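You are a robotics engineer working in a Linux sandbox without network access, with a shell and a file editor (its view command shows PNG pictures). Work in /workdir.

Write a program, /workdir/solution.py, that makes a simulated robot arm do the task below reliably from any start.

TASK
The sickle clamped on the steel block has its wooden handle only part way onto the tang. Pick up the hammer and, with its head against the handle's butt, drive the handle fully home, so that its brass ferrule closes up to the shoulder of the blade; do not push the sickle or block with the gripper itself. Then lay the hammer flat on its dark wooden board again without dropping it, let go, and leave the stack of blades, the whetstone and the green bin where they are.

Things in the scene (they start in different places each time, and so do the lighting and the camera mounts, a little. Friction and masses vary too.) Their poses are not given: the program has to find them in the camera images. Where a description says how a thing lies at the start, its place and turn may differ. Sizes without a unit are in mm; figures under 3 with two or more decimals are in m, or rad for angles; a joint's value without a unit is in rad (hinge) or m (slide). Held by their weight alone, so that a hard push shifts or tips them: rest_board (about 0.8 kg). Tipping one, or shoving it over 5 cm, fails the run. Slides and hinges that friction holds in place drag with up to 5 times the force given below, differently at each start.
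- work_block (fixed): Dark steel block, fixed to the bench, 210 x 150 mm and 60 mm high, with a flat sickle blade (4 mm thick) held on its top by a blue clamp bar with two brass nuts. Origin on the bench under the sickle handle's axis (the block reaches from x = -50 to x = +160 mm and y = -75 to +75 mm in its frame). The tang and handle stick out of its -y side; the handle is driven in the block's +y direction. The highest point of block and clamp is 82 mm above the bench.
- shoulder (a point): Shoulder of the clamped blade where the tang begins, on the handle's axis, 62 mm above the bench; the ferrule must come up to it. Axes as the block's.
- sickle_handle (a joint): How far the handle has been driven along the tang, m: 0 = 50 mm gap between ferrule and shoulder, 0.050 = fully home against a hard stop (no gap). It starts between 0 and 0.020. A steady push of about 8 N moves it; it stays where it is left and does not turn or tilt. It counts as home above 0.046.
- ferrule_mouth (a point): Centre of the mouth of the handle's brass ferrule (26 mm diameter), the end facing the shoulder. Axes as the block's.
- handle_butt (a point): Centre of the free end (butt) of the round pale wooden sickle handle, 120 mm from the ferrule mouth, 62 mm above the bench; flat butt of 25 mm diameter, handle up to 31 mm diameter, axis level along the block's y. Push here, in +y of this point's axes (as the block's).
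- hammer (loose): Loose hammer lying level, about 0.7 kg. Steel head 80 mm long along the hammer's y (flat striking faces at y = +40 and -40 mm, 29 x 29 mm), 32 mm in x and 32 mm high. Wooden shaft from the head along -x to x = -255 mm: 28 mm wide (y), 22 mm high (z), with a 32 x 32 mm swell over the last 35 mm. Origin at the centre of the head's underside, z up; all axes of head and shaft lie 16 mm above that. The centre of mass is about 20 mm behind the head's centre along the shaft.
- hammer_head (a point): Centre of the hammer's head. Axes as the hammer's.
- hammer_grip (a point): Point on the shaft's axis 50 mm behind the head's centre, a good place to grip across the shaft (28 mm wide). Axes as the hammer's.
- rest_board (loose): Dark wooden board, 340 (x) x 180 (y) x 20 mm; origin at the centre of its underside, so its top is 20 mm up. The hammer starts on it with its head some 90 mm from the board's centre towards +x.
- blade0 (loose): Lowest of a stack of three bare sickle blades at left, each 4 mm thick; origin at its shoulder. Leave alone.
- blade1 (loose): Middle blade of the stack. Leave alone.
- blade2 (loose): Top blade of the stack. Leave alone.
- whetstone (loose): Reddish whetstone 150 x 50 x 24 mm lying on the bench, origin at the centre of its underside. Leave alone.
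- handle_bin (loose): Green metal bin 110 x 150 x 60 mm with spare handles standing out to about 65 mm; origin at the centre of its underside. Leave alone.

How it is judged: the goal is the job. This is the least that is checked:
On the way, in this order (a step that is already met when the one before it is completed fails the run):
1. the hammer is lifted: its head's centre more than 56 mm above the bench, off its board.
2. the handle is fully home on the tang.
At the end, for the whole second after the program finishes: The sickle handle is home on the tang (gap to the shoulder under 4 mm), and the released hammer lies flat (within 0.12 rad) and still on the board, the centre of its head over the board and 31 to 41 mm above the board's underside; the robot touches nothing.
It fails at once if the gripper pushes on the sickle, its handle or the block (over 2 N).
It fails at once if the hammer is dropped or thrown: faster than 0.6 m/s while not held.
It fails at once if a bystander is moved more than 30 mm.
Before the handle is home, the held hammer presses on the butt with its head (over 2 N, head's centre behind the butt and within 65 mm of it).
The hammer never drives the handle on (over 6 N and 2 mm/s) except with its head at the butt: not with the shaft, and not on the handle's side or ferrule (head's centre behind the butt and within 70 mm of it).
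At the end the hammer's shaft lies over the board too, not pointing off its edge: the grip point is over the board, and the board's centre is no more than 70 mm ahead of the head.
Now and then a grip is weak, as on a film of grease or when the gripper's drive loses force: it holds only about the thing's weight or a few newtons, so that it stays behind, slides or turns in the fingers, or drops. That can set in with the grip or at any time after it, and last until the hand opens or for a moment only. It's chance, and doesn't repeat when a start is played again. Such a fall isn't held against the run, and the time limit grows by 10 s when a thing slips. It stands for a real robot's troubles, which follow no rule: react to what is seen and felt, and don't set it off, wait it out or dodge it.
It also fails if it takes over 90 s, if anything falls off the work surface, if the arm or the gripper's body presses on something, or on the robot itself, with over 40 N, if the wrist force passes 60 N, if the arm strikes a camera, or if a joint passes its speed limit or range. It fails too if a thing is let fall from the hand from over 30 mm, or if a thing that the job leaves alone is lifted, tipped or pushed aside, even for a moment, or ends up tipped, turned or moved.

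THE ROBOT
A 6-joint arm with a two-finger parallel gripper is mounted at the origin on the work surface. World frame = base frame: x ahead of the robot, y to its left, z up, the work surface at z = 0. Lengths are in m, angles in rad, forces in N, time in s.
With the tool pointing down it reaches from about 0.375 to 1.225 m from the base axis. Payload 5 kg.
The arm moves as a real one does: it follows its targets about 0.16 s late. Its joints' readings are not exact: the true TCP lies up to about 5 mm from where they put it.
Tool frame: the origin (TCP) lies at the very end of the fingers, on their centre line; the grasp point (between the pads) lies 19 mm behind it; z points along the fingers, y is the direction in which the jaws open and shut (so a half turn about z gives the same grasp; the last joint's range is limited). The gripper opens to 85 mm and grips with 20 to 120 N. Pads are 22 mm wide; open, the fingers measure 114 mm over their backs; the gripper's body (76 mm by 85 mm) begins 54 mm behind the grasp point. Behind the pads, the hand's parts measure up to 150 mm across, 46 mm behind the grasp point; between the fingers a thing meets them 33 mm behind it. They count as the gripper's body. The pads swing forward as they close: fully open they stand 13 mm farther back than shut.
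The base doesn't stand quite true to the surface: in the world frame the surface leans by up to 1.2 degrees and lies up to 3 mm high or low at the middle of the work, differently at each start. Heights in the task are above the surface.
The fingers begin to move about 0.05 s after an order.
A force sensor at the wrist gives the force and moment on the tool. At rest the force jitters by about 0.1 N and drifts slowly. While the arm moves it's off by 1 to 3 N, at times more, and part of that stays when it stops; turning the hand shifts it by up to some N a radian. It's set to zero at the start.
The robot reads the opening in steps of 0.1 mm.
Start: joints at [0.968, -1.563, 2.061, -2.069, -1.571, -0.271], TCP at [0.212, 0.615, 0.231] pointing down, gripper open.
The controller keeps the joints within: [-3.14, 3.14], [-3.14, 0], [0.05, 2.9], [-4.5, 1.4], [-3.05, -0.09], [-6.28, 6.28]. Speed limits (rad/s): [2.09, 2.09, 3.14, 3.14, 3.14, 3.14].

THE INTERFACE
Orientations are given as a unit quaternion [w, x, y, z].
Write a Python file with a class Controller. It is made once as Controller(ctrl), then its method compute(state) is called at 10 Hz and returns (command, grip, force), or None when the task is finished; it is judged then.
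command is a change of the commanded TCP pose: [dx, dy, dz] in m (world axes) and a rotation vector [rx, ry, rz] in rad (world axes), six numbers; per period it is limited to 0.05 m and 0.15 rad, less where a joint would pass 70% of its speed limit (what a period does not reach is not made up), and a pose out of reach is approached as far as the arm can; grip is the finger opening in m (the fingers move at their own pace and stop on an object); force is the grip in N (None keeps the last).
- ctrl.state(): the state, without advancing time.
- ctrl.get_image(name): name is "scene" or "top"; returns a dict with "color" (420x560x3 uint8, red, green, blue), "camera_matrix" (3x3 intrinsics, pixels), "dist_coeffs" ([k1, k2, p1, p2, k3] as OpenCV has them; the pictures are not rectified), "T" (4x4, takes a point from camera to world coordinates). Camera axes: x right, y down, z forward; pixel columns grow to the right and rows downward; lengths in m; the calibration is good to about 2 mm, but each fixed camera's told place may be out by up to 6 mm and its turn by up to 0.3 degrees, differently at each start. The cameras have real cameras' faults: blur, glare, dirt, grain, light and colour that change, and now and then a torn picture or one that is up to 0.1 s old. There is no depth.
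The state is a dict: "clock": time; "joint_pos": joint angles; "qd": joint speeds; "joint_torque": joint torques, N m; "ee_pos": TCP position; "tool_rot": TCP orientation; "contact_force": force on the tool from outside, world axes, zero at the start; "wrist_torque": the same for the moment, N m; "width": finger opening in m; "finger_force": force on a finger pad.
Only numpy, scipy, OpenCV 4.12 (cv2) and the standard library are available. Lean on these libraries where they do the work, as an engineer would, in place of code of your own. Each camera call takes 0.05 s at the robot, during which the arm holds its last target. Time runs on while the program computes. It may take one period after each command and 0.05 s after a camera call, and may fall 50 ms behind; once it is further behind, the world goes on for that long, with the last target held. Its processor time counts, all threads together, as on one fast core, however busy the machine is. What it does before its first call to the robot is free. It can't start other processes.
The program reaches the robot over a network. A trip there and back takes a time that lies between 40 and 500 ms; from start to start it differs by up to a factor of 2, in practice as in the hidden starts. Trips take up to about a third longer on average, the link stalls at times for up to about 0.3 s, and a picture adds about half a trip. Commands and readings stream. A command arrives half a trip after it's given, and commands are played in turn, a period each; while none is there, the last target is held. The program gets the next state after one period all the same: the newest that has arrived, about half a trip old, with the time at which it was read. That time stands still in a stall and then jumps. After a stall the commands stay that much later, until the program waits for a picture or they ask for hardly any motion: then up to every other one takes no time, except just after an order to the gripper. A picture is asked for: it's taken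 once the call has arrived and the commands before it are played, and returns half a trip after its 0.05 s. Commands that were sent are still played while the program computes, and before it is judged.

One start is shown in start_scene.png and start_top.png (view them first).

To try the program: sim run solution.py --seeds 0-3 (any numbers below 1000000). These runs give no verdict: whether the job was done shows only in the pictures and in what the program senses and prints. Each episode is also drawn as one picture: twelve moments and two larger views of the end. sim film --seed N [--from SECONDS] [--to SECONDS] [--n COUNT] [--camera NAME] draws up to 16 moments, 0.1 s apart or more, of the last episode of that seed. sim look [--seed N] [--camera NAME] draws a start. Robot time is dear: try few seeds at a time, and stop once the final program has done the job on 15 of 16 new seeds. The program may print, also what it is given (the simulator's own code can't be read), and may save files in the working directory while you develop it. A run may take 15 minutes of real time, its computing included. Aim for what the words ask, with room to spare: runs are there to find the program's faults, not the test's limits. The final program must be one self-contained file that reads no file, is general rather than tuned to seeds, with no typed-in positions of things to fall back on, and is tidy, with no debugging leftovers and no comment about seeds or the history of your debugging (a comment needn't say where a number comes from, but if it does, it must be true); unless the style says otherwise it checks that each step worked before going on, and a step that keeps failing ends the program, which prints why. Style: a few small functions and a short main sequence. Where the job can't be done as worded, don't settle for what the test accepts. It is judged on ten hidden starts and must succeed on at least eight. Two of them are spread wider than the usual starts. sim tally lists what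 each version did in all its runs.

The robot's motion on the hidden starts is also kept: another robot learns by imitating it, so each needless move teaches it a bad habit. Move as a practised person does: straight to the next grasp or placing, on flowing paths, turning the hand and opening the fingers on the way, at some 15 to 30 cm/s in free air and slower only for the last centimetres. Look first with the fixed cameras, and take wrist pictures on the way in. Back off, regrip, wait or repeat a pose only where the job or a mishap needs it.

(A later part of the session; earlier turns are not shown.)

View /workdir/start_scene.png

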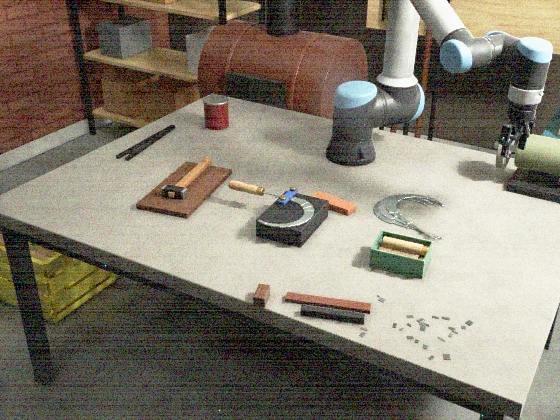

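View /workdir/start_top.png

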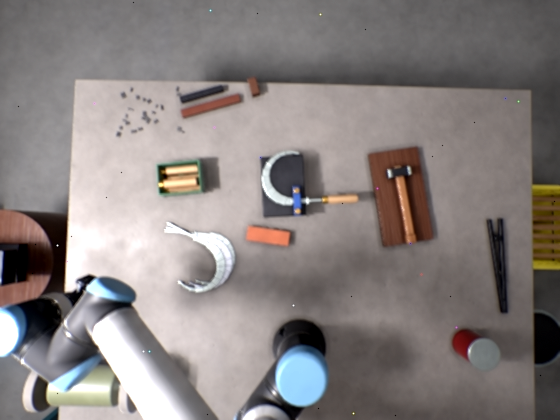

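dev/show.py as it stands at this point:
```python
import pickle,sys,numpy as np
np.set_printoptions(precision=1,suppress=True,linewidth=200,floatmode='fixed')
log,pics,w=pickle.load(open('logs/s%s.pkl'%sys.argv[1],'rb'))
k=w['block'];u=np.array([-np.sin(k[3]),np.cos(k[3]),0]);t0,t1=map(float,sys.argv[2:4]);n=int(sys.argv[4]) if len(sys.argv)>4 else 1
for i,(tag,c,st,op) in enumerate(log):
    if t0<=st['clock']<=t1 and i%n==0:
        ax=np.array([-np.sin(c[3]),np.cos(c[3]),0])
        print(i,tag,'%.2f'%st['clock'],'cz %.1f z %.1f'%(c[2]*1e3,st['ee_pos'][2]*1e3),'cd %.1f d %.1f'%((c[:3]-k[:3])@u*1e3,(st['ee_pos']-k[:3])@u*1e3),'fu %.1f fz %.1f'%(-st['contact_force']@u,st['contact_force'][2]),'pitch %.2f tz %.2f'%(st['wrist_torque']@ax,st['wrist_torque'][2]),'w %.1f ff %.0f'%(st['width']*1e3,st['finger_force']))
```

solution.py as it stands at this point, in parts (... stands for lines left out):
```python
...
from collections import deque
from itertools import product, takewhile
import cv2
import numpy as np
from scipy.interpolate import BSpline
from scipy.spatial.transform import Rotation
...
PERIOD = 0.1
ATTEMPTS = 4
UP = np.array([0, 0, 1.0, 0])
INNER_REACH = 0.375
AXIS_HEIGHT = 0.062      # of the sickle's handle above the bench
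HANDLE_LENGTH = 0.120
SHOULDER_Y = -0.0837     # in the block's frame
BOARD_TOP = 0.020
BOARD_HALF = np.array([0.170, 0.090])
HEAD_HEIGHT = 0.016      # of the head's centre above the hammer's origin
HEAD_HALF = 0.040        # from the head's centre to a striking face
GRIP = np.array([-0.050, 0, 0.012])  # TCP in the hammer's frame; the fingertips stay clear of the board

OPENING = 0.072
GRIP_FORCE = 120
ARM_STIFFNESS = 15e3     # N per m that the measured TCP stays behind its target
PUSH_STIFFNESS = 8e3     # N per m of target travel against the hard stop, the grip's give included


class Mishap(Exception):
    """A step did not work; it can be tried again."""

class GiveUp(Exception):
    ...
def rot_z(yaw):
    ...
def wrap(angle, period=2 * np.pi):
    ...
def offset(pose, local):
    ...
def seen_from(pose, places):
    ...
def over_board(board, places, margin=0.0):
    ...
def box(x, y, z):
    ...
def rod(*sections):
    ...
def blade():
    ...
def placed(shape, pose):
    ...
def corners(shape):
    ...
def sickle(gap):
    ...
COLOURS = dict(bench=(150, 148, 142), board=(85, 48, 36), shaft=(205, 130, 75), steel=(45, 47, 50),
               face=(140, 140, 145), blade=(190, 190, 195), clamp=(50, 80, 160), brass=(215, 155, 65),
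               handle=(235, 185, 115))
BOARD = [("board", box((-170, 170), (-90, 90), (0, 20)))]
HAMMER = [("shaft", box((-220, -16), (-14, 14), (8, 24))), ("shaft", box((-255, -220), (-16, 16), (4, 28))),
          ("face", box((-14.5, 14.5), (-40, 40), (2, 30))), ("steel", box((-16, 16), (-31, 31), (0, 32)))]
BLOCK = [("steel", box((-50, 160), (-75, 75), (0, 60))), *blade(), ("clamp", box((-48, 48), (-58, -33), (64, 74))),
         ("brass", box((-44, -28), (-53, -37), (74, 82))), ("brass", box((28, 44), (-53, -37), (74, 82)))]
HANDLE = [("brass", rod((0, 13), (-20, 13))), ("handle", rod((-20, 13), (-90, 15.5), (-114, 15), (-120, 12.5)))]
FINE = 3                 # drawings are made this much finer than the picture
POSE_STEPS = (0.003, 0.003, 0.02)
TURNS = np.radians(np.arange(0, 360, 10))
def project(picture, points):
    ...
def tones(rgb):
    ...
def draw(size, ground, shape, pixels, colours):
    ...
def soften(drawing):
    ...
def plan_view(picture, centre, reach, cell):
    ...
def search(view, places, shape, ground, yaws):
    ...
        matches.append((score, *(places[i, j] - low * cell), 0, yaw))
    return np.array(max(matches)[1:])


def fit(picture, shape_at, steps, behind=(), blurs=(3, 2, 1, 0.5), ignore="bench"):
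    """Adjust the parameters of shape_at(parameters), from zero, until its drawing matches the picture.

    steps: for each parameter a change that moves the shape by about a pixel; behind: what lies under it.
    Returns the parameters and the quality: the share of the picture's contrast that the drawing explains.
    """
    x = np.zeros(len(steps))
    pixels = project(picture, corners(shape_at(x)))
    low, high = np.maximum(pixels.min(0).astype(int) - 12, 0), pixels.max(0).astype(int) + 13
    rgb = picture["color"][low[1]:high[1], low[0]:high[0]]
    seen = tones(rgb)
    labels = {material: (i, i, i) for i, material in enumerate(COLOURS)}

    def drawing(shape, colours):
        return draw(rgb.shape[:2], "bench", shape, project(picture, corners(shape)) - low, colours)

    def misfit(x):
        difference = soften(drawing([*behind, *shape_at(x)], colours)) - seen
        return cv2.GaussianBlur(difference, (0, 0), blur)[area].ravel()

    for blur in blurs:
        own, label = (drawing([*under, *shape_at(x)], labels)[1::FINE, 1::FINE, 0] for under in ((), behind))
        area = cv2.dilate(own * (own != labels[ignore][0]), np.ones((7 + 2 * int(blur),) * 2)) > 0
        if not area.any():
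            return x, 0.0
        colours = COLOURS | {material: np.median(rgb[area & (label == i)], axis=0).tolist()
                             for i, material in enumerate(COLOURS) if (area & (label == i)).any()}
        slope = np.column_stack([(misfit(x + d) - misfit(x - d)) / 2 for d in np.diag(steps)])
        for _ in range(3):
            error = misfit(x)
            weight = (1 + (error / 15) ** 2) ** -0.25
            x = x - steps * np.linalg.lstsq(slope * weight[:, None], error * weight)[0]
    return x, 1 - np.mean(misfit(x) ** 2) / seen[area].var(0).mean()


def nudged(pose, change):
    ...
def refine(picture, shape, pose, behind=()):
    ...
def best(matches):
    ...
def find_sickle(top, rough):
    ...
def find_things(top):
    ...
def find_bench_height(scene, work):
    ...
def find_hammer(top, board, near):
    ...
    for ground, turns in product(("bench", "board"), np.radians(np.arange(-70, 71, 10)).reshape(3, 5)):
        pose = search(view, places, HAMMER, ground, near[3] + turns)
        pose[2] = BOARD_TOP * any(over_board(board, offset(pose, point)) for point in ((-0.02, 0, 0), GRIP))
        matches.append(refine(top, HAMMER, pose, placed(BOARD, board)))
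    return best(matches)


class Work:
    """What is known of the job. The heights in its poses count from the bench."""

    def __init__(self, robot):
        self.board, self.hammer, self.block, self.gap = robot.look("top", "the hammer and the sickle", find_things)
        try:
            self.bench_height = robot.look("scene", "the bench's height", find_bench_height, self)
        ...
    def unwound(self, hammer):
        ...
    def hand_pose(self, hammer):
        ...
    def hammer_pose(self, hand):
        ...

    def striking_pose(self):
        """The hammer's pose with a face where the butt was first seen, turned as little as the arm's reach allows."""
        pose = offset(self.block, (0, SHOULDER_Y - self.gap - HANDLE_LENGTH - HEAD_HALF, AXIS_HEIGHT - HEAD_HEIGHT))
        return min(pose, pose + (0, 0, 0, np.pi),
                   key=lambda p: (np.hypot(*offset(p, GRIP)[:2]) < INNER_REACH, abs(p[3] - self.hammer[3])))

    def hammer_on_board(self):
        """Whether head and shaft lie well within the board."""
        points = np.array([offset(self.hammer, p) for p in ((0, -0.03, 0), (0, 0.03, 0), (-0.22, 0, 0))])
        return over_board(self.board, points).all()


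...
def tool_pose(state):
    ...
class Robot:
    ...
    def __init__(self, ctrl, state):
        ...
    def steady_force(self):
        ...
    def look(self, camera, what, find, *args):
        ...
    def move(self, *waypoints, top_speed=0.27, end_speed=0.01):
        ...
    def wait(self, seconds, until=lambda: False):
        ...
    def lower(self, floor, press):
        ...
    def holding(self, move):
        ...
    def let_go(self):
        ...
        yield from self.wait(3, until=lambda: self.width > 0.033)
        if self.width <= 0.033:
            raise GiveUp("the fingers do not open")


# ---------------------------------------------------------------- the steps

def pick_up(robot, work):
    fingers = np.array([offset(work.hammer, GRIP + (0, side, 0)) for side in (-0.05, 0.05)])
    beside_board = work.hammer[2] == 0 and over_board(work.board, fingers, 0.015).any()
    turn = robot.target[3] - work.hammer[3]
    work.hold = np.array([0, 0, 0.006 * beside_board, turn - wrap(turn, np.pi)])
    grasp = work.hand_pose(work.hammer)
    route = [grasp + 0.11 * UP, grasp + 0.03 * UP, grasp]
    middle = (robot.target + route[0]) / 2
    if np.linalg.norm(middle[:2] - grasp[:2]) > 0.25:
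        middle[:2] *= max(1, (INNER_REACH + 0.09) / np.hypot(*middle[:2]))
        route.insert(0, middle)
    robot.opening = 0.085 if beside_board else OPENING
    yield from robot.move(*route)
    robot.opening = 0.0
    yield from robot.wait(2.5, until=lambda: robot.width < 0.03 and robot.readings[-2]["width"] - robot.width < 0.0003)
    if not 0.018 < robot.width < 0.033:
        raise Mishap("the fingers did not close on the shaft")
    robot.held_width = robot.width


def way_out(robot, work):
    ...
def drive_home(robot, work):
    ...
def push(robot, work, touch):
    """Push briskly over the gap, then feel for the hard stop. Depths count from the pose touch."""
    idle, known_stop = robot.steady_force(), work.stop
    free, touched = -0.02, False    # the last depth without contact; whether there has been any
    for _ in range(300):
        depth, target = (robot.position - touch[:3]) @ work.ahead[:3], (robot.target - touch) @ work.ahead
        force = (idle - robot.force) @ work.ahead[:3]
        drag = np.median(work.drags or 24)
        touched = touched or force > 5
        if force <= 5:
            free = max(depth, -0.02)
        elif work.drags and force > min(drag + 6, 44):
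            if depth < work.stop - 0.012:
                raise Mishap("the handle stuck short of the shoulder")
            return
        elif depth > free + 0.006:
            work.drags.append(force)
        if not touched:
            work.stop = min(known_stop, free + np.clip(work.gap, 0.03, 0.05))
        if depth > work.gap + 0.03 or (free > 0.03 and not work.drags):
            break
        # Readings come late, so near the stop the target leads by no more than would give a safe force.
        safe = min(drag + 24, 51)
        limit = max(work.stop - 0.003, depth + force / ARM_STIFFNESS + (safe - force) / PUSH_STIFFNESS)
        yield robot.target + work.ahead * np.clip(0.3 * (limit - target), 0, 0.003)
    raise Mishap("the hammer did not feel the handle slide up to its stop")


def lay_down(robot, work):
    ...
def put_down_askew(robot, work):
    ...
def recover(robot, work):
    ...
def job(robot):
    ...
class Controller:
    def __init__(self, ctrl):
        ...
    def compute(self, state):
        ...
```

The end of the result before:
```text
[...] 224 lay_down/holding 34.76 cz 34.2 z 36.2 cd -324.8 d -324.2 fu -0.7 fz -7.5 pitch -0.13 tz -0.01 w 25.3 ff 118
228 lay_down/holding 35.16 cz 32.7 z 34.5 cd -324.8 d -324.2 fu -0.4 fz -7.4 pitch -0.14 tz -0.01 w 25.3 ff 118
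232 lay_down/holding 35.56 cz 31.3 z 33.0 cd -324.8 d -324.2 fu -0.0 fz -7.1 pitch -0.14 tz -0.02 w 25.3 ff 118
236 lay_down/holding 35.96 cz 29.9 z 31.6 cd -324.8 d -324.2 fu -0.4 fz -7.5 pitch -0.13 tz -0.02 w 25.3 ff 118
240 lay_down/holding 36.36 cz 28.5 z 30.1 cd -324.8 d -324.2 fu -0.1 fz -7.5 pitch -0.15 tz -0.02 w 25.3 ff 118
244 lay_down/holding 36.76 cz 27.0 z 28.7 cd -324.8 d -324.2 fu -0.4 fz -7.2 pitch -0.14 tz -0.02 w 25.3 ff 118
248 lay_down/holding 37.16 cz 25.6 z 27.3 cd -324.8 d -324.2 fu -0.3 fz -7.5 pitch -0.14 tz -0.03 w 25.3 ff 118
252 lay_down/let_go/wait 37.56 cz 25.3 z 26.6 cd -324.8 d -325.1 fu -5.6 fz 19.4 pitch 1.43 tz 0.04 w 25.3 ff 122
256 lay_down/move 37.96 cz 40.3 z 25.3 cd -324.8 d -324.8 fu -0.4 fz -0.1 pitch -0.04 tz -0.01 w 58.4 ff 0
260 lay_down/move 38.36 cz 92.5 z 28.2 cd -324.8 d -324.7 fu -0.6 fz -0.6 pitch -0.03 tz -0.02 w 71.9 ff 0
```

```bash
cd /workdir; python3 dev/show.py 117 24 27.5; python3 dev/show.py 117 27.5 40 4
```

View /workdir/pics/film_66_117.png

```text
150 pick_up/wait 24.09 cz 17.2 z 25.4 cd -254.0 d -254.0 fu -0.3 fz 0.4 pitch 0.01 tz 0.01 w 85.0 ff 0
151 pick_up/wait 24.19 cz 17.2 z 21.9 cd -254.0 d -253.9 fu -0.8 fz -0.1 pitch 0.01 tz 0.02 w 85.0 ff 0
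152 pick_up/wait 24.29 cz 17.2 z 19.5 cd -254.0 d -253.9 fu -0.7 fz -0.1 pitch 0.01 tz 0.01 w 85.0 ff 0
153 pick_up/wait 24.39 cz 17.2 z 18.1 cd -254.0 d -253.9 fu -1.0 fz -0.2 pitch 0.03 tz -0.00 w 82.6 ff 0
154 pick_up/wait 24.49 cz 17.2 z 17.5 cd -254.0 d -253.9 fu -1.0 fz -0.1 pitch 0.01 tz 0.02 w 69.4 ff 0
155 pick_up/wait 24.59 cz 17.2 z 17.3 cd -254.0 d -254.0 fu -0.9 fz 0.1 pitch 0.01 tz 0.01 w 54.9 ff 0
156 pick_up/wait 24.69 cz 17.2 z 17.2 cd -254.0 d -254.0 fu -0.6 fz 0.2 pitch 0.00 tz 0.01 w 39.6 ff 0
157 pick_up/wait 24.79 cz 17.2 z 17.3 cd -254.0 d -254.0 fu -3.0 fz 16.8 pitch -0.48 tz -1.14 w 25.5 ff 116
158 pick_up/wait 24.89 cz 17.2 z 17.7 cd -254.0 d -254.5 fu 2.1 fz 9.3 pitch -0.15 tz -0.00 w 25.1 ff 115
159 lay_down/holding 24.99 cz 22.2 z 17.7 cd -254.3 d -254.5 fu 0.8 fz 9.4 pitch 0.07 tz 0.24 w 25.0 ff 117
160 recover/wait 25.09 cz 22.2 z 17.5 cd -254.3 d -254.2 fu -0.1 fz 3.2 pitch 0.38 tz 0.07 w 26.8 ff 51
161 recover/wait 25.19 cz 22.2 z 17.5 cd -254.3 d -254.2 fu 0.1 fz 3.8 pitch 0.37 tz 0.07 w 26.8 ff 48
162 recover/wait 25.29 cz 22.2 z 17.6 cd -254.3 d -254.2 fu -0.7 fz -1.6 pitch 0.28 tz 0.03 w 26.8 ff 47
163 recover/wait 25.39 cz 22.2 z 19.3 cd -254.3 d -254.0 fu -0.9 fz -2.7 pitch 0.03 tz -0.00 w 26.8 ff 45
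164 recover/wait 25.49 cz 22.2 z 21.0 cd -254.3 d -254.1 fu -0.9 fz -2.6 pitch 0.05 tz -0.00 w 26.8 ff 42
165 recover 25.59 cz 21.7 z 21.7 cd -254.3 d -254.2 fu -1.1 fz -2.9 pitch 0.04 tz -0.01 w 26.8 ff 40
166 recover 25.69 cz 21.2 z 21.9 cd -254.3 d -254.2 fu -0.9 fz -2.8 pitch 0.08 tz -0.01 w 26.8 ff 40
167 recover 25.79 cz 20.7 z 22.0 cd -254.3 d -254.2 fu -1.1 fz -2.8 pitch 0.07 tz -0.01 w 26.5 ff 47
168 recover 25.89 cz 20.3 z 22.0 cd -254.3 d -254.2 fu -0.7 fz -2.4 pitch 0.07 tz -0.01 w 26.5 ff 47
169 recover/let_go/wait 25.99 cz 20.3 z 21.9 cd -254.3 d -254.2 fu -2.2 fz 3.6 pitch -0.43 tz -0.00 w 26.5 ff 48
170 recover/let_go/wait 26.09 cz 20.3 z 21.6 cd -254.3 d -254.3 fu -2.9 fz 4.2 pitch -0.12 tz -0.00 w 26.5 ff 49
171 recover/let_go/wait 26.19 cz 20.3 z 21.2 cd -254.3 d -254.3 fu -3.2 fz 4.8 pitch -0.03 tz 0.01 w 26.6 ff 49
172 recover/let_go/wait 26.29 cz 20.3 z 20.8 cd -254.3 d -254.3 fu -0.7 fz -0.0 pitch -0.00 tz 0.02 w 29.1 ff 0
173 recover/move 26.39 cz 25.3 z 20.4 cd -254.3 d -254.3 fu -1.0 fz 0.0 pitch 0.02 tz 0.02 w 43.5 ff 0
174 recover/move 26.49 cz 35.3 z 20.4 cd -254.7 d -254.3 fu -0.9 fz -0.1 pitch 0.01 tz 0.02 w 58.4 ff 0
175 recover/move 26.59 cz 50.2 z 20.3 cd -256.1 d -254.3 fu -0.9 fz 0.1 pitch 0.00 tz 0.02 w 71.4 ff 0
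176 recover/move 26.69 cz 69.8 z 20.5 cd -259.5 d -254.3 fu -1.0 fz -0.4 pitch 0.03 tz 0.02 w 71.9 ff 0
177 recover/move 26.79 cz 93.3 z 22.8 cd -267.0 d -254.3 fu -0.8 fz -0.5 pitch 0.02 tz 0.01 w 71.9 ff 0
178 recover/move 26.89 cz 116.1 z 29.2 cd -279.6 d -254.5 fu -0.8 fz -1.4 pitch 0.00 tz 0.01 w 71.9 ff 0
179 recover/move 26.99 cz 135.0 z 40.1 cd -296.5 d -255.4 fu -1.6 fz -0.7 pitch 0.03 tz 0.02 w 71.9 ff 0
180 recover/move 27.09 cz 149.3 z 55.8 cd -316.6 d -257.7 fu -1.1 fz -1.8 pitch 0.04 tz 0.02 w 71.9 ff 0
181 recover/move 27.19 cz 159.1 z 75.6 cd -338.6 d -262.9 fu -1.4 fz -0.9 pitch 0.06 tz -0.01 w 71.9 ff 0
182 recover/move 27.29 cz 165.4 z 97.4 cd -361.7 d -272.0 fu -1.1 fz 0.0 pitch 0.06 tz 0.02 w 71.9 ff 0
183 recover/move 27.39 cz 168.4 z 118.2 cd -381.2 d -285.4 fu -0.6 fz 0.2 pitch 0.06 tz -0.00 w 71.9 ff 0
184 recover/move 27.49 cz 169.5 z 135.6 cd -394.9 d -302.4 fu -1.1 fz 0.4 pitch 0.04 tz 0.00 w 71.9 ff 0
188 pick_up/move 27.89 cz 168.9 z 167.6 cd -408.0 d -381.7 fu -0.2 fz 0.7 pitch -0.02 tz 0.02 w 71.9 ff 0
192 pick_up/move 28.88 cz 151.6 z 169.4 cd -347.9 d -409.8 fu -0.2 fz 0.2 pitch -0.02 tz 0.01 w 84.9 ff 0
196 pick_up/move 29.27 cz 110.7 z 155.8 cd -259.8 d -362.2 fu 0.7 fz 0.7 pitch -0.01 tz 0.01 w 85.0 ff 0
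200 pick_up/move 29.68 cz 39.9 z 119.4 cd -245.8 d -276.4 fu -1.4 fz -0.1 pitch 0.07 tz 0.00 w 85.0 ff 0
204 pick_up/move 30.07 cz 20.2 z 49.9 cd -245.8 d -246.4 fu -1.3 fz 0.0 pitch 0.01 tz 0.01 w 85.0 ff 0
208 pick_up/wait 30.48 cz 17.3 z 22.8 cd -245.8 d -245.8 fu -0.8 fz -0.4 pitch 0.01 tz 0.02 w 85.0 ff 0
212 pick_up/wait 30.88 cz 17.3 z 17.4 cd -245.8 d -245.8 fu -0.9 fz 0.1 pitch 0.03 tz -0.00 w 54.9 ff 0
216 lay_down/holding 31.27 cz 31.8 z 17.2 cd -249.0 d -245.7 fu -1.9 fz -0.2 pitch 0.08 tz -0.03 w 24.8 ff 116
220 lay_down/holding 31.68 cz 80.9 z 25.5 cd -302.3 d -247.2 fu -1.5 fz -7.1 pitch -0.18 tz 0.01 w 24.8 ff 116
224 lay_down/holding 32.08 cz 74.0 z 73.5 cd -346.0 d -288.8 fu -0.7 fz -4.6 pitch 0.05 tz 0.02 w 24.8 ff 116
228 lay_down/holding 32.48 cz 60.4 z 76.0 cd -353.2 d -339.6 fu -1.6 fz -5.7 pitch -0.26 tz -0.01 w 24.8 ff 116
232 lay_down/holding 32.88 cz 57.3 z 62.4 cd -353.3 d -352.1 fu -0.3 fz -5.7 pitch -0.18 tz -0.00 w 24.8 ff 116
236 lay_down/holding 33.27 cz 53.3 z 57.2 cd -353.3 d -352.9 fu -0.9 fz -6.1 pitch -0.14 tz 0.01 w 24.8 ff 116
240 lay_down/holding 33.67 cz 50.3 z 53.7 cd -353.3 d -352.9 fu -1.3 fz -5.7 pitch -0.16 tz 0.01 w 24.8 ff 116
244 lay_down/holding 34.08 cz 47.5 z 50.5 cd -353.3 d -352.9 fu -1.0 fz -5.6 pitch -0.15 tz 0.01 w 24.8 ff 116
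248 lay_down/holding 34.48 cz 45.0 z 47.7 cd -353.3 d -352.9 fu -1.0 fz -5.6 pitch -0.14 tz 0.00 w 24.8 ff 116
252 lay_down/holding 34.88 cz 42.9 z 45.2 cd -353.3 d -352.9 fu -1.0 fz -5.7 pitch -0.15 tz 0.02 w 24.8 ff 116
256 lay_down/holding 35.27 cz 41.0 z 43.0 cd -353.3 d -352.9 fu -1.0 fz -5.9 pitch -0.16 tz -0.01 w 24.8 ff 116
260 lay_down/holding 35.67 cz 39.3 z 41.0 cd -353.3 d -352.9 fu -0.9 fz -5.3 pitch -0.15 tz 0.01 w 24.8 ff 116
264 lay_down/holding 36.08 cz 37.7 z 39.3 cd -353.3 d -352.9 fu -1.1 fz -5.5 pitch -0.15 tz -0.00 w 24.8 ff 116
268 lay_down/holding 36.48 cz 36.1 z 37.7 cd -353.3 d -352.9 fu -0.9 fz -5.4 pitch -0.14 tz 0.01 w 24.8 ff 116
272 lay_down/let_go/wait 36.88 cz 35.4 z 36.3 cd -353.3 d -353.2 fu -1.1 fz -1.3 pitch -0.07 tz -0.01 w 24.8 ff 117
276 lay_down/move 37.27 cz 50.4 z 35.4 cd -353.3 d -353.3 fu -0.7 fz 0.3 pitch 0.01 tz 0.01 w 56.7 ff 0
280 lay_down/move 37.67 cz 102.6 z 44.2 cd -353.3 d -353.3 fu -1.0 fz -0.6 pitch 0.02 tz 0.00 w 71.9 ff 0
```

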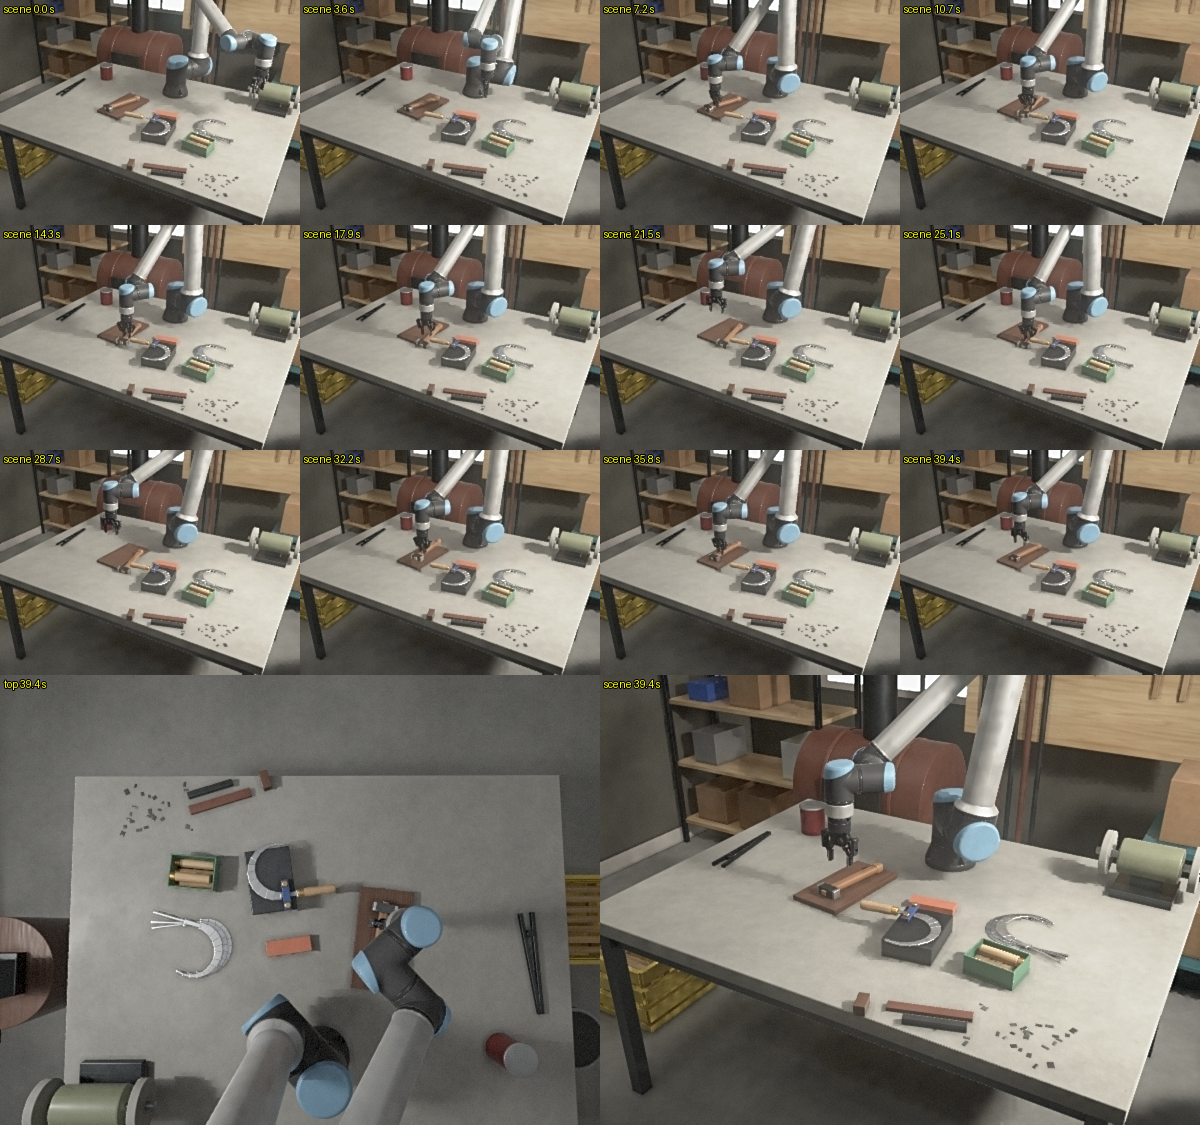

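```bash
cd /workdir; python3 - <<'E'
t=open('solution.py').read()
def sub(a,b,new):
    global t
    i=t.index(a);j=t.index(b,i);t=t[:i]+new+t[j:]
def rep(a,b):
    global t
    assert a in t,a
    t=t.replace(a,b)
t=''.join(l for l in t.splitlines(True) if '# DEV' not in l)
sub('def pick_up(','    grasp = work','''def pick_up(robot, work):
    turn, extra = robot.target[3] - work.hammer[3], work.extra_height()
    work.hold = np.array([0, 0, extra, turn - wrap(turn, np.pi)])
''')
rep("    robot.opening = 0.085 if beside_board else OPENING\n","    robot.opening = WIDE_OPENING if extra else OPENING\n")
rep("OPENING = 0.072\n","OPENING = 0.072\nWIDE_OPENING = 0.085     # draws the fingertips further back\n")
rep('''    def hammer_on_board(self):''','''    def extra_height(self):
        """How much higher to grip a hammer on the bench if the closed or the open fingers reach over the board."""
        for reach, extra in ((0.022, 0.014), (0.055, 0.006)):
            fingers = np.array([offset(self.hammer, GRIP + (0, side, 0)) for side in (-reach, reach)])
            if self.hammer[2] == 0 and over_board(self.board, fingers, 0.01).any():
                return extra
        return 0.0

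    def hammer_on_board(self):''')
rep('''behind: what lies under it.
''','''behind: what lies under it;
    blurs: the blur of each round, coarse to fine; ignore: a material that does not count as part of the shape.
''')
rep('''    if np.linalg.norm(middle[:2] - grasp[:2]) > 0.25:
''','''    if np.linalg.norm(middle[:2] - grasp[:2]) > 0.25:    # a long way: bow out around the robot's base
''')
rep('''class Work:''','''# ---------------------------------------------------------------- the job's state

class Work:''')
rep('''        drag = np.median(work.drags or 24)
''','''        drag = np.median(work.drags or 24)    # until it is felt, the middle of what it can be
''')
open('solution.py','w').write(t)
E
awk 'length>120{print FILENAME": "FNR}' solution.py; wc -l solution.py; python3 dev/t10.py | head -9; sim run solution.py --seeds 1000-1007 | sed 's/(forces smoothed.*limit)//'
```

```text
547 solution.py
hand@pick ham@carry hand@carry ham@back | radii | ticks | turn
[[ 14.193  20.     16.929  14.556   0.386   0.375   0.395  44.      9.     14.      0.001]
 [ 22.771  20.     25.23   14.563   0.386   0.395   0.396  44.     10.     15.      0.002]
 [ 34.716  20.     34.809  17.655   0.387   0.402   0.401  45.     10.     15.      0.007]
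 [ 47.182  20.     35.525  21.664   0.395   0.411   0.405  45.     11.     15.      0.008]
 [121.293  20.     39.418  27.317   0.432   0.529   0.526  50.     15.     20.      0.241]
 [224.443  20.     39.418  28.621   0.462   0.647   0.643  54.     24.     28.      0.896]
 [251.167  20.     39.418  28.942   0.475   0.675   0.669  55.     29.     32.      2.88 ]]
hand@pick ham@carry hand@carry ham@back | radii | ticks | turn
seed 1000: ran (18.74 s, 0.62 s of it while the program computed)
  peaks : {'wrist_N': 30.34, 'joint_speed': 0.32}
seed 1001: ran (20.48 s, 0.65 s of it while the program computed)
  peaks : {'wrist_N': 32.69, 'joint_speed': 0.3}
seed 1002: ran (17.97 s, 0.67 s of it while the program computed)
  peaks : {'wrist_N': 30.36, 'joint_speed': 0.3}
seed 1003: ran (16.35 s, 0.67 s of it while the program computed)
  peaks : {'wrist_N': 30.93, 'joint_speed': 0.3}
seed 1004: ran (19.58 s, 0.73 s of it while the program computed)
  peaks : {'wrist_N': 31.59, 'joint_speed': 0.33}
seed 1005: ran (18.59 s, 0.8 s of it while the program computed)
  peaks : {'wrist_N': 27.89, 'joint_speed': 0.3}
seed 1006: ran (18.98 s, 0.73 s of it while the program computed)
  peaks : {'wrist_N': 33.55, 'joint_speed': 0.3}
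seed 1007: ran (19.69 s, 0.66 s of it while the program computed)
  peaks : {'wrist_N': 37.37, 'joint_speed': 0.3}
seed 1000 drawn, picture: /workdir/pics/film_74_1000.png
seed 1001 drawn, picture: /workdir/pics/film_74_1001.png
seed 1002 drawn, picture: /workdir/pics/film_74_1002.png
seed 1003 drawn, picture: /workdir/pics/film_74_1003.png
seed 1004 drawn, picture: /workdir/pics/film_74_1004.png
seed 1005 drawn, picture: /workdir/pics/film_74_1005.png
seed 1006 drawn, picture: /workdir/pics/film_74_1006.png
seed 1007 drawn, picture: /workdir/pics/film_74_1007.png
8 run
```

```bash
cd /workdir; sim run solution.py --seeds 1008-1015 | sed 's/(forces smoothed.*limit)//' | grep -v drawn; cat > dev/ends.py <<'E'
import cv2,glob,sys,numpy as np
T=[]
for s in range(int(sys.argv[1]),int(sys.argv[1])+8):
    im=cv2.imread(sorted(glob.glob(f'pics/film_*_{s}.png'))[-1])[675:]
    o=np.hstack([cv2.resize(im[100:330,130:500],None,fx=1.4,fy=1.4,interpolation=cv2.INTER_CUBIC),cv2.resize(im[130:330,720:1090],(596,322),interpolation=cv2.INTER_CUBIC)]);cv2.putText(o,str(s),(5,20),0,.7,(0,255,255),2);T.append(o)
cv2.imwrite(sys.argv[2],np.vstack([np.hstack(T[i:i+2]) for i in range(0,8,2)]))
E
python3 dev/ends.py 1000 dev/e1.png; python3 dev/ends.py 1008 dev/e2.png
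```

View /workdir/dev/e1.png

View /workdir/dev/e2.png

```text
seed 1008: ran (18.56 s, 0.6 s of it while the program computed)
  peaks : {'wrist_N': 29.1, 'joint_speed': 0.3}
seed 1009: ran (17.98 s, 0.54 s of it while the program computed)
  peaks : {'wrist_N': 30.5, 'joint_speed': 0.28}
seed 1010: ran (17.91 s, 0.69 s of it while the program computed)
  peaks : {'wrist_N': 29.62, 'joint_speed': 0.32}
seed 1011: ran (19.32 s, 0.68 s of it while the program computed)
  peaks : {'wrist_N': 29.95, 'joint_speed': 0.3}
seed 1012: ran (16.94 s, 0.55 s of it while the program computed)
  peaks : {'wrist_N': 35.44, 'joint_speed': 0.28}
seed 1013: ran (18.97 s, 0.64 s of it while the program computed)
  peaks : {'wrist_N': 29.8, 'joint_speed': 0.31}
seed 1014: ran (18.29 s, 0.59 s of it while the program computed)
  peaks : {'wrist_N': 30.16, 'joint_speed': 0.29}
seed 1015: ran (17.81 s, 0.99 s of it while the program computed)
  peaks : {'wrist_N': 31.94, 'joint_speed': 0.42}
8 run
```

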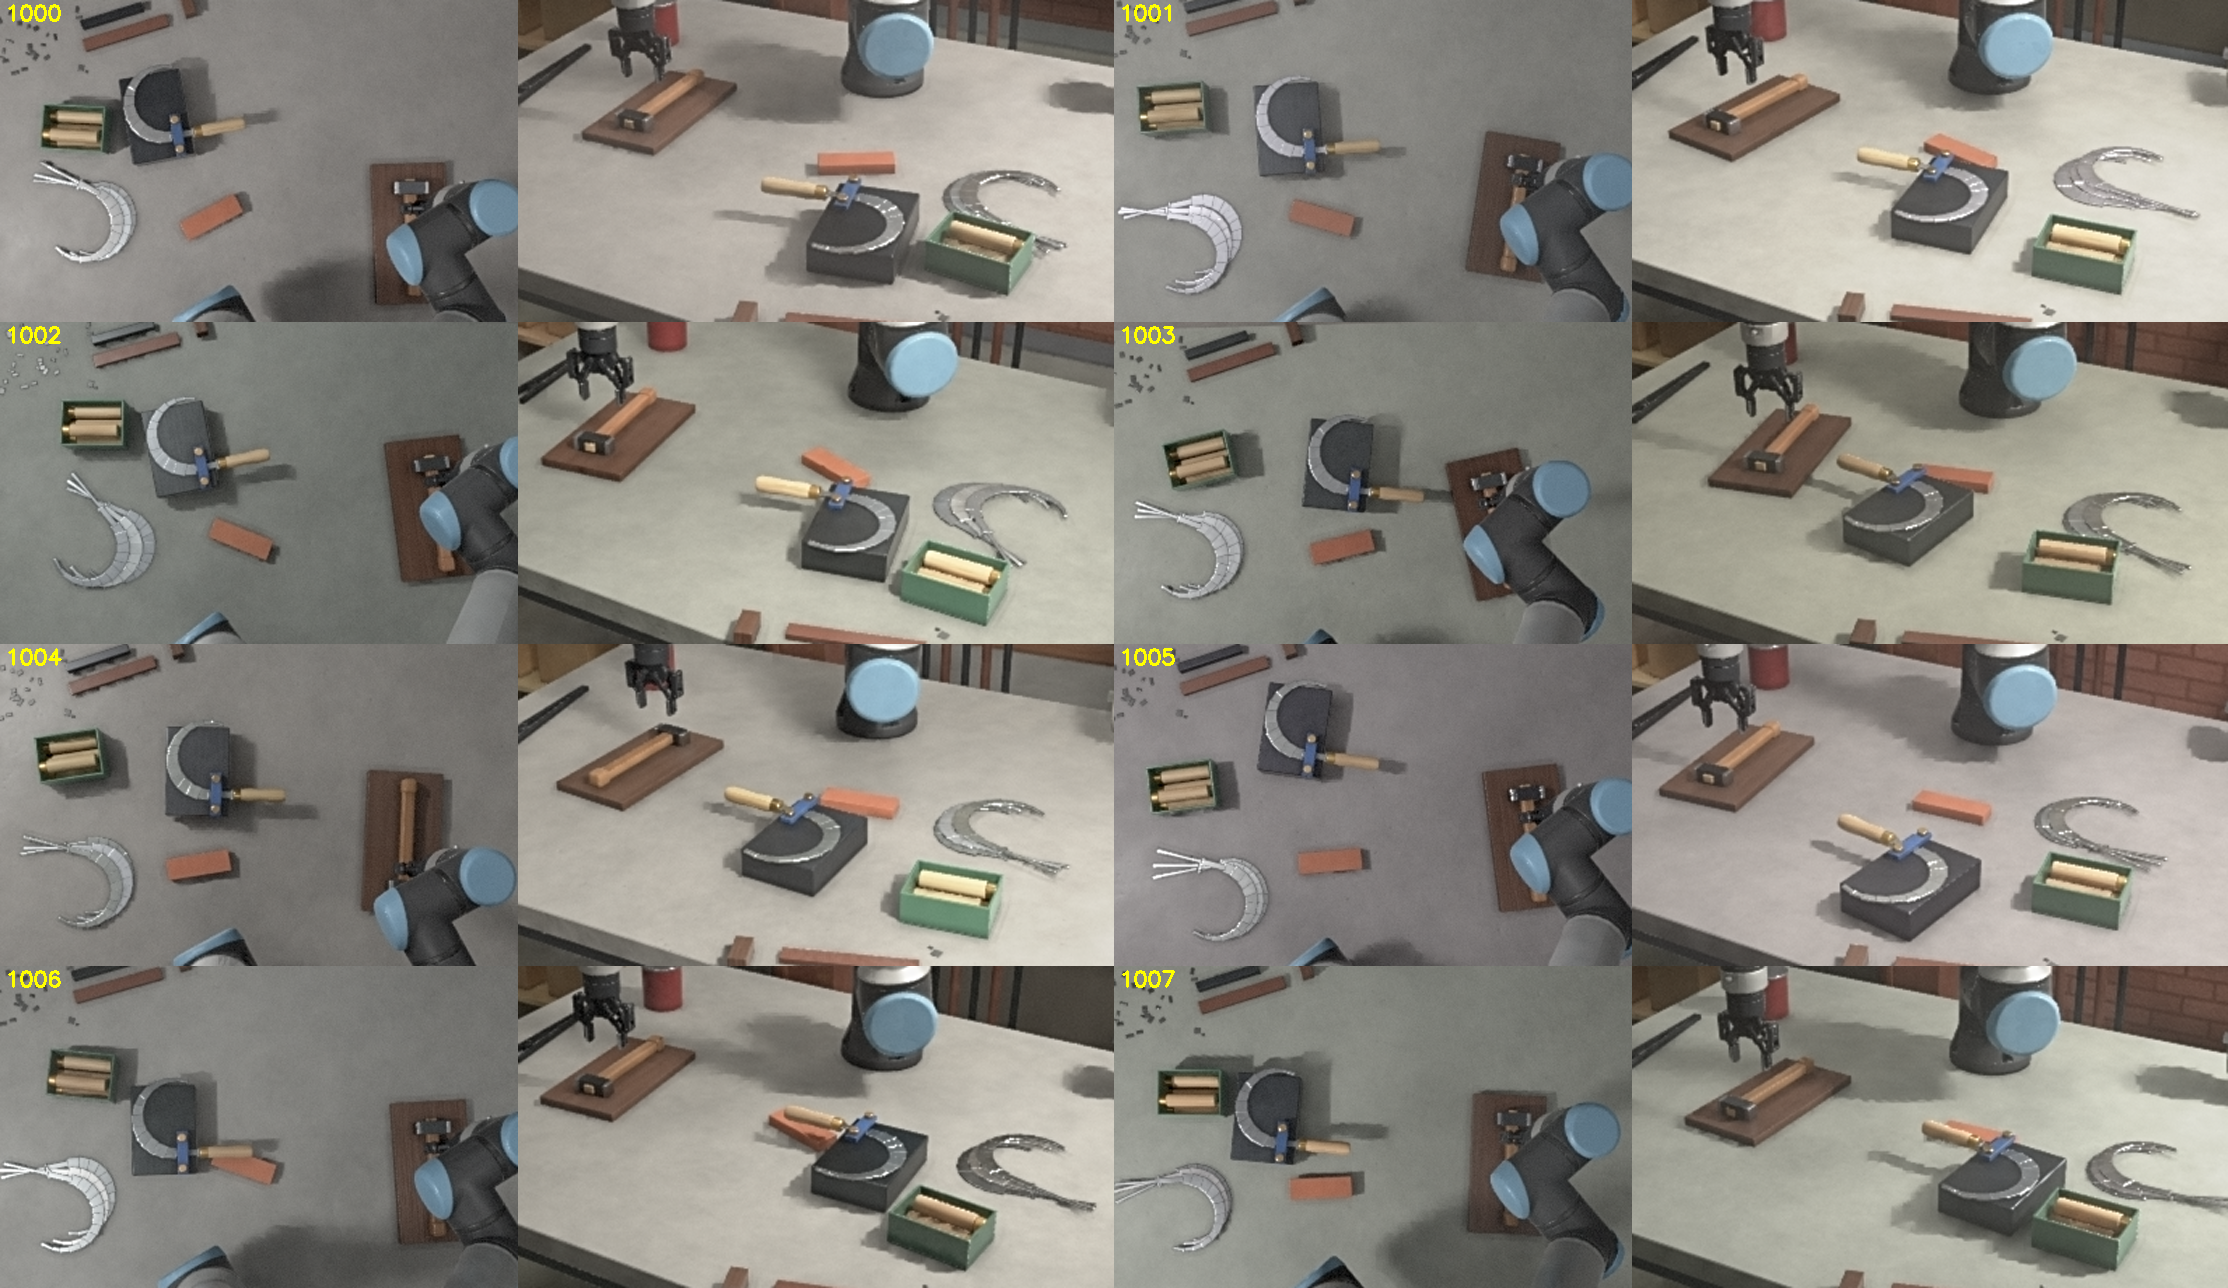

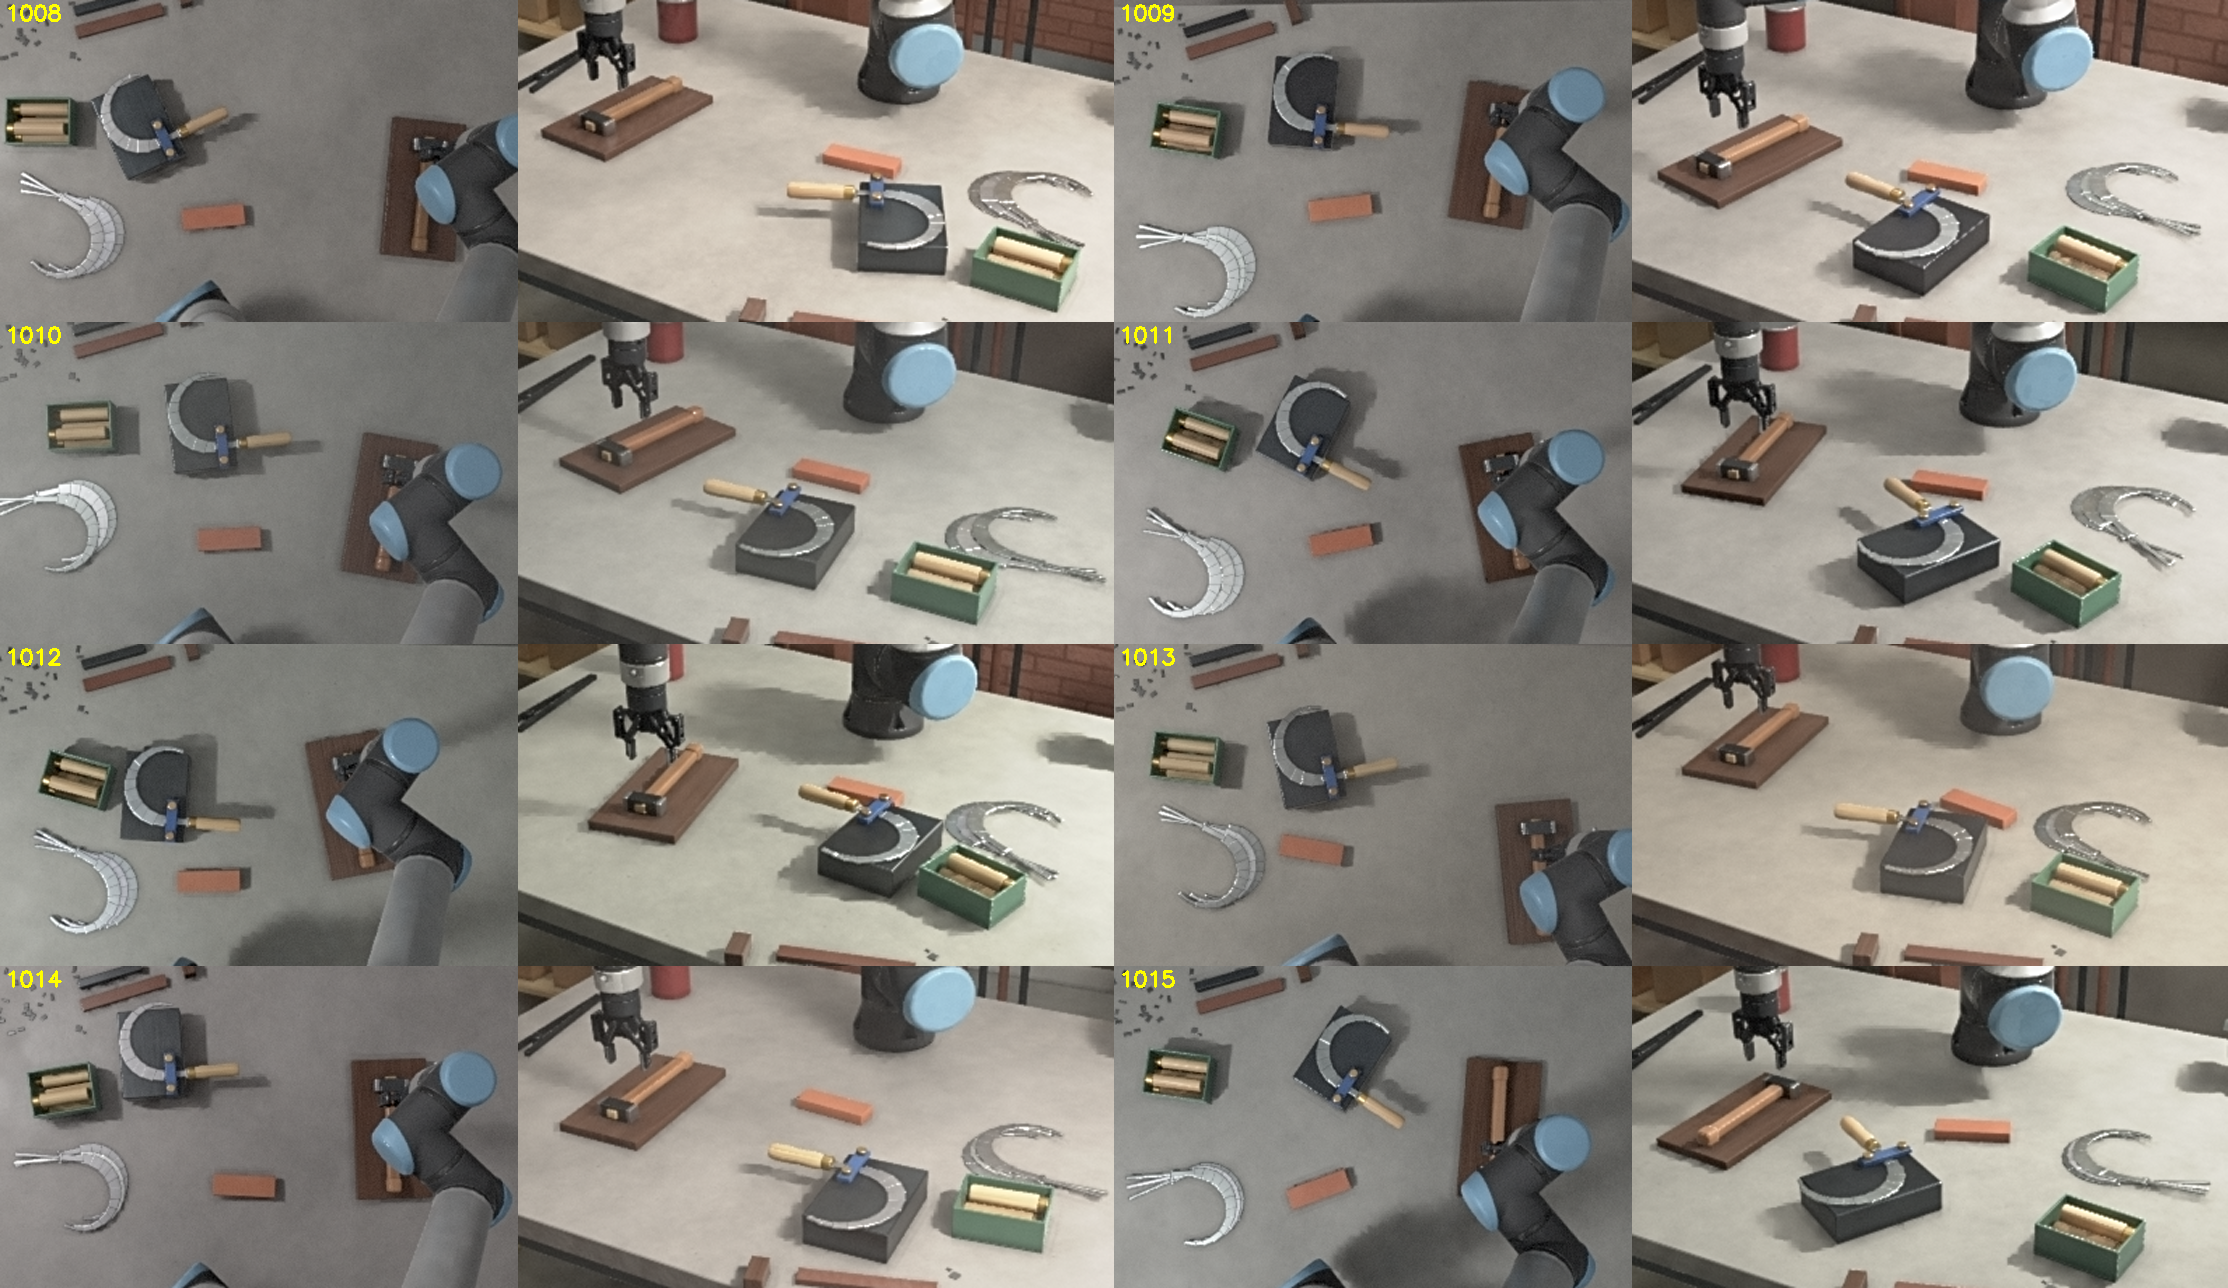

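```bash
cd /workdir; grep -n -i "print\|seed\|DEV\|open(\|dbg\|todo" solution.py; sed -n 1,42p solution.py; sim tally
```

```text
283:            print(f"Taking the bench as level: {reason}.")
521:            print(f"At {robot.readings[-1]['clock']:.1f} s {mishap}.")
544:            print(f"Stopped: {reason}.")
"""Drive a sickle's handle home with a hammer, then lay the hammer back on its board.

Things are found by matching drawings of their known shapes to the camera pictures. A pose is
(x, y, z, yaw): the tool always points down, and its x axis lies along the hammer's shaft.
"""
from collections import deque
from itertools import product, takewhile

import cv2
import numpy as np
from scipy.interpolate import BSpline
from scipy.spatial.transform import Rotation

cv2.setNumThreads(1)

PERIOD = 0.1
ATTEMPTS = 4
UP = np.array([0, 0, 1.0, 0])
INNER_REACH = 0.375

AXIS_HEIGHT = 0.062      # of the sickle's handle above the bench
HANDLE_LENGTH = 0.120
SHOULDER_Y = -0.0837     # in the block's frame
BOARD_TOP = 0.020
BOARD_HALF = np.array([0.170, 0.090])
HEAD_HEIGHT = 0.016      # of the head's centre above the hammer's origin
HEAD_HALF = 0.040        # from the head's centre to a striking face
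GRIP = np.array([-0.050, 0, 0.012])  # TCP in the hammer's frame; the fingertips stay clear of the board

OPENING = 0.072
WIDE_OPENING = 0.085     # draws the fingertips further back
GRIP_FORCE = 120
ARM_STIFFNESS = 15e3     # N per m that the measured TCP stays behind its target
PUSH_STIFFNESS = 8e3     # N per m of target travel against the hard stop, the grip's give included


class Mishap(Exception):
    """A step did not work; it can be tried again."""


class GiveUp(Exception):
    """The job cannot go on."""
versions 1-2: 26 runs
version 3, dev/exp1.py: 1 runs, on seeds 104; peak wrist force 52 N, highest fall 0 mm, largest shift of a thing to be left alone 0 mm
version 4, dev/exp1.py: 6 runs, on seeds 105-110; peak wrist force 44 N, highest fall 0 mm, largest shift of a thing to be left alone 0 mm
version 5, dev/logged.py: 4 runs, on seeds 0-3; peak wrist force 40 N, highest fall 0 mm, largest shift of a thing to be left alone 0 mm
version 6, dev/logged.py: 8 runs, on seeds 4-11; peak wrist force 60 N, highest fall 0 mm, largest shift of a thing to be left alone 0 mm
version 7, dev/logged.py: 8 runs, on seeds 5,11-17; peak wrist force 33 N, highest fall 0 mm, largest shift of a thing to be left alone 0 mm
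version 8, dev/logged.py: 4 runs, on seeds 102,104,106,122; peak wrist force 61 N, highest fall 0 mm, largest shift of a thing to be left alone 0 mm
version 9, dev/logged.py: 4 runs, on seeds 102,104,106,122; peak wrist force 35 N, highest fall 2 mm, largest shift of a thing to be left alone 0 mm
version 10, dev/logged.py: 1 runs, on seeds 108; peak wrist force 11 N, highest fall 0 mm, largest shift of a thing to be left alone 0 mm
version 11, dev/logged.py: 2 runs, on seeds 110,117; peak wrist force 32 N, highest fall 1 mm, largest shift of a thing to be left alone 0 mm
version 12, dev/logged.py: 1 runs, on seeds 108; peak wrist force 30 N, highest fall 0 mm, largest shift of a thing to be left alone 0 mm
version 13, dev/logged.py: 1 runs, on seeds 117; peak wrist force 29 N, highest fall 1 mm, largest shift of a thing to be left alone 0 mm
version 14, solution.py as it stands: 16 runs, on seeds 1000-1015; peak wrist force 37 N, highest fall 0 mm, largest shift of a thing to be left alone 0 mm
```

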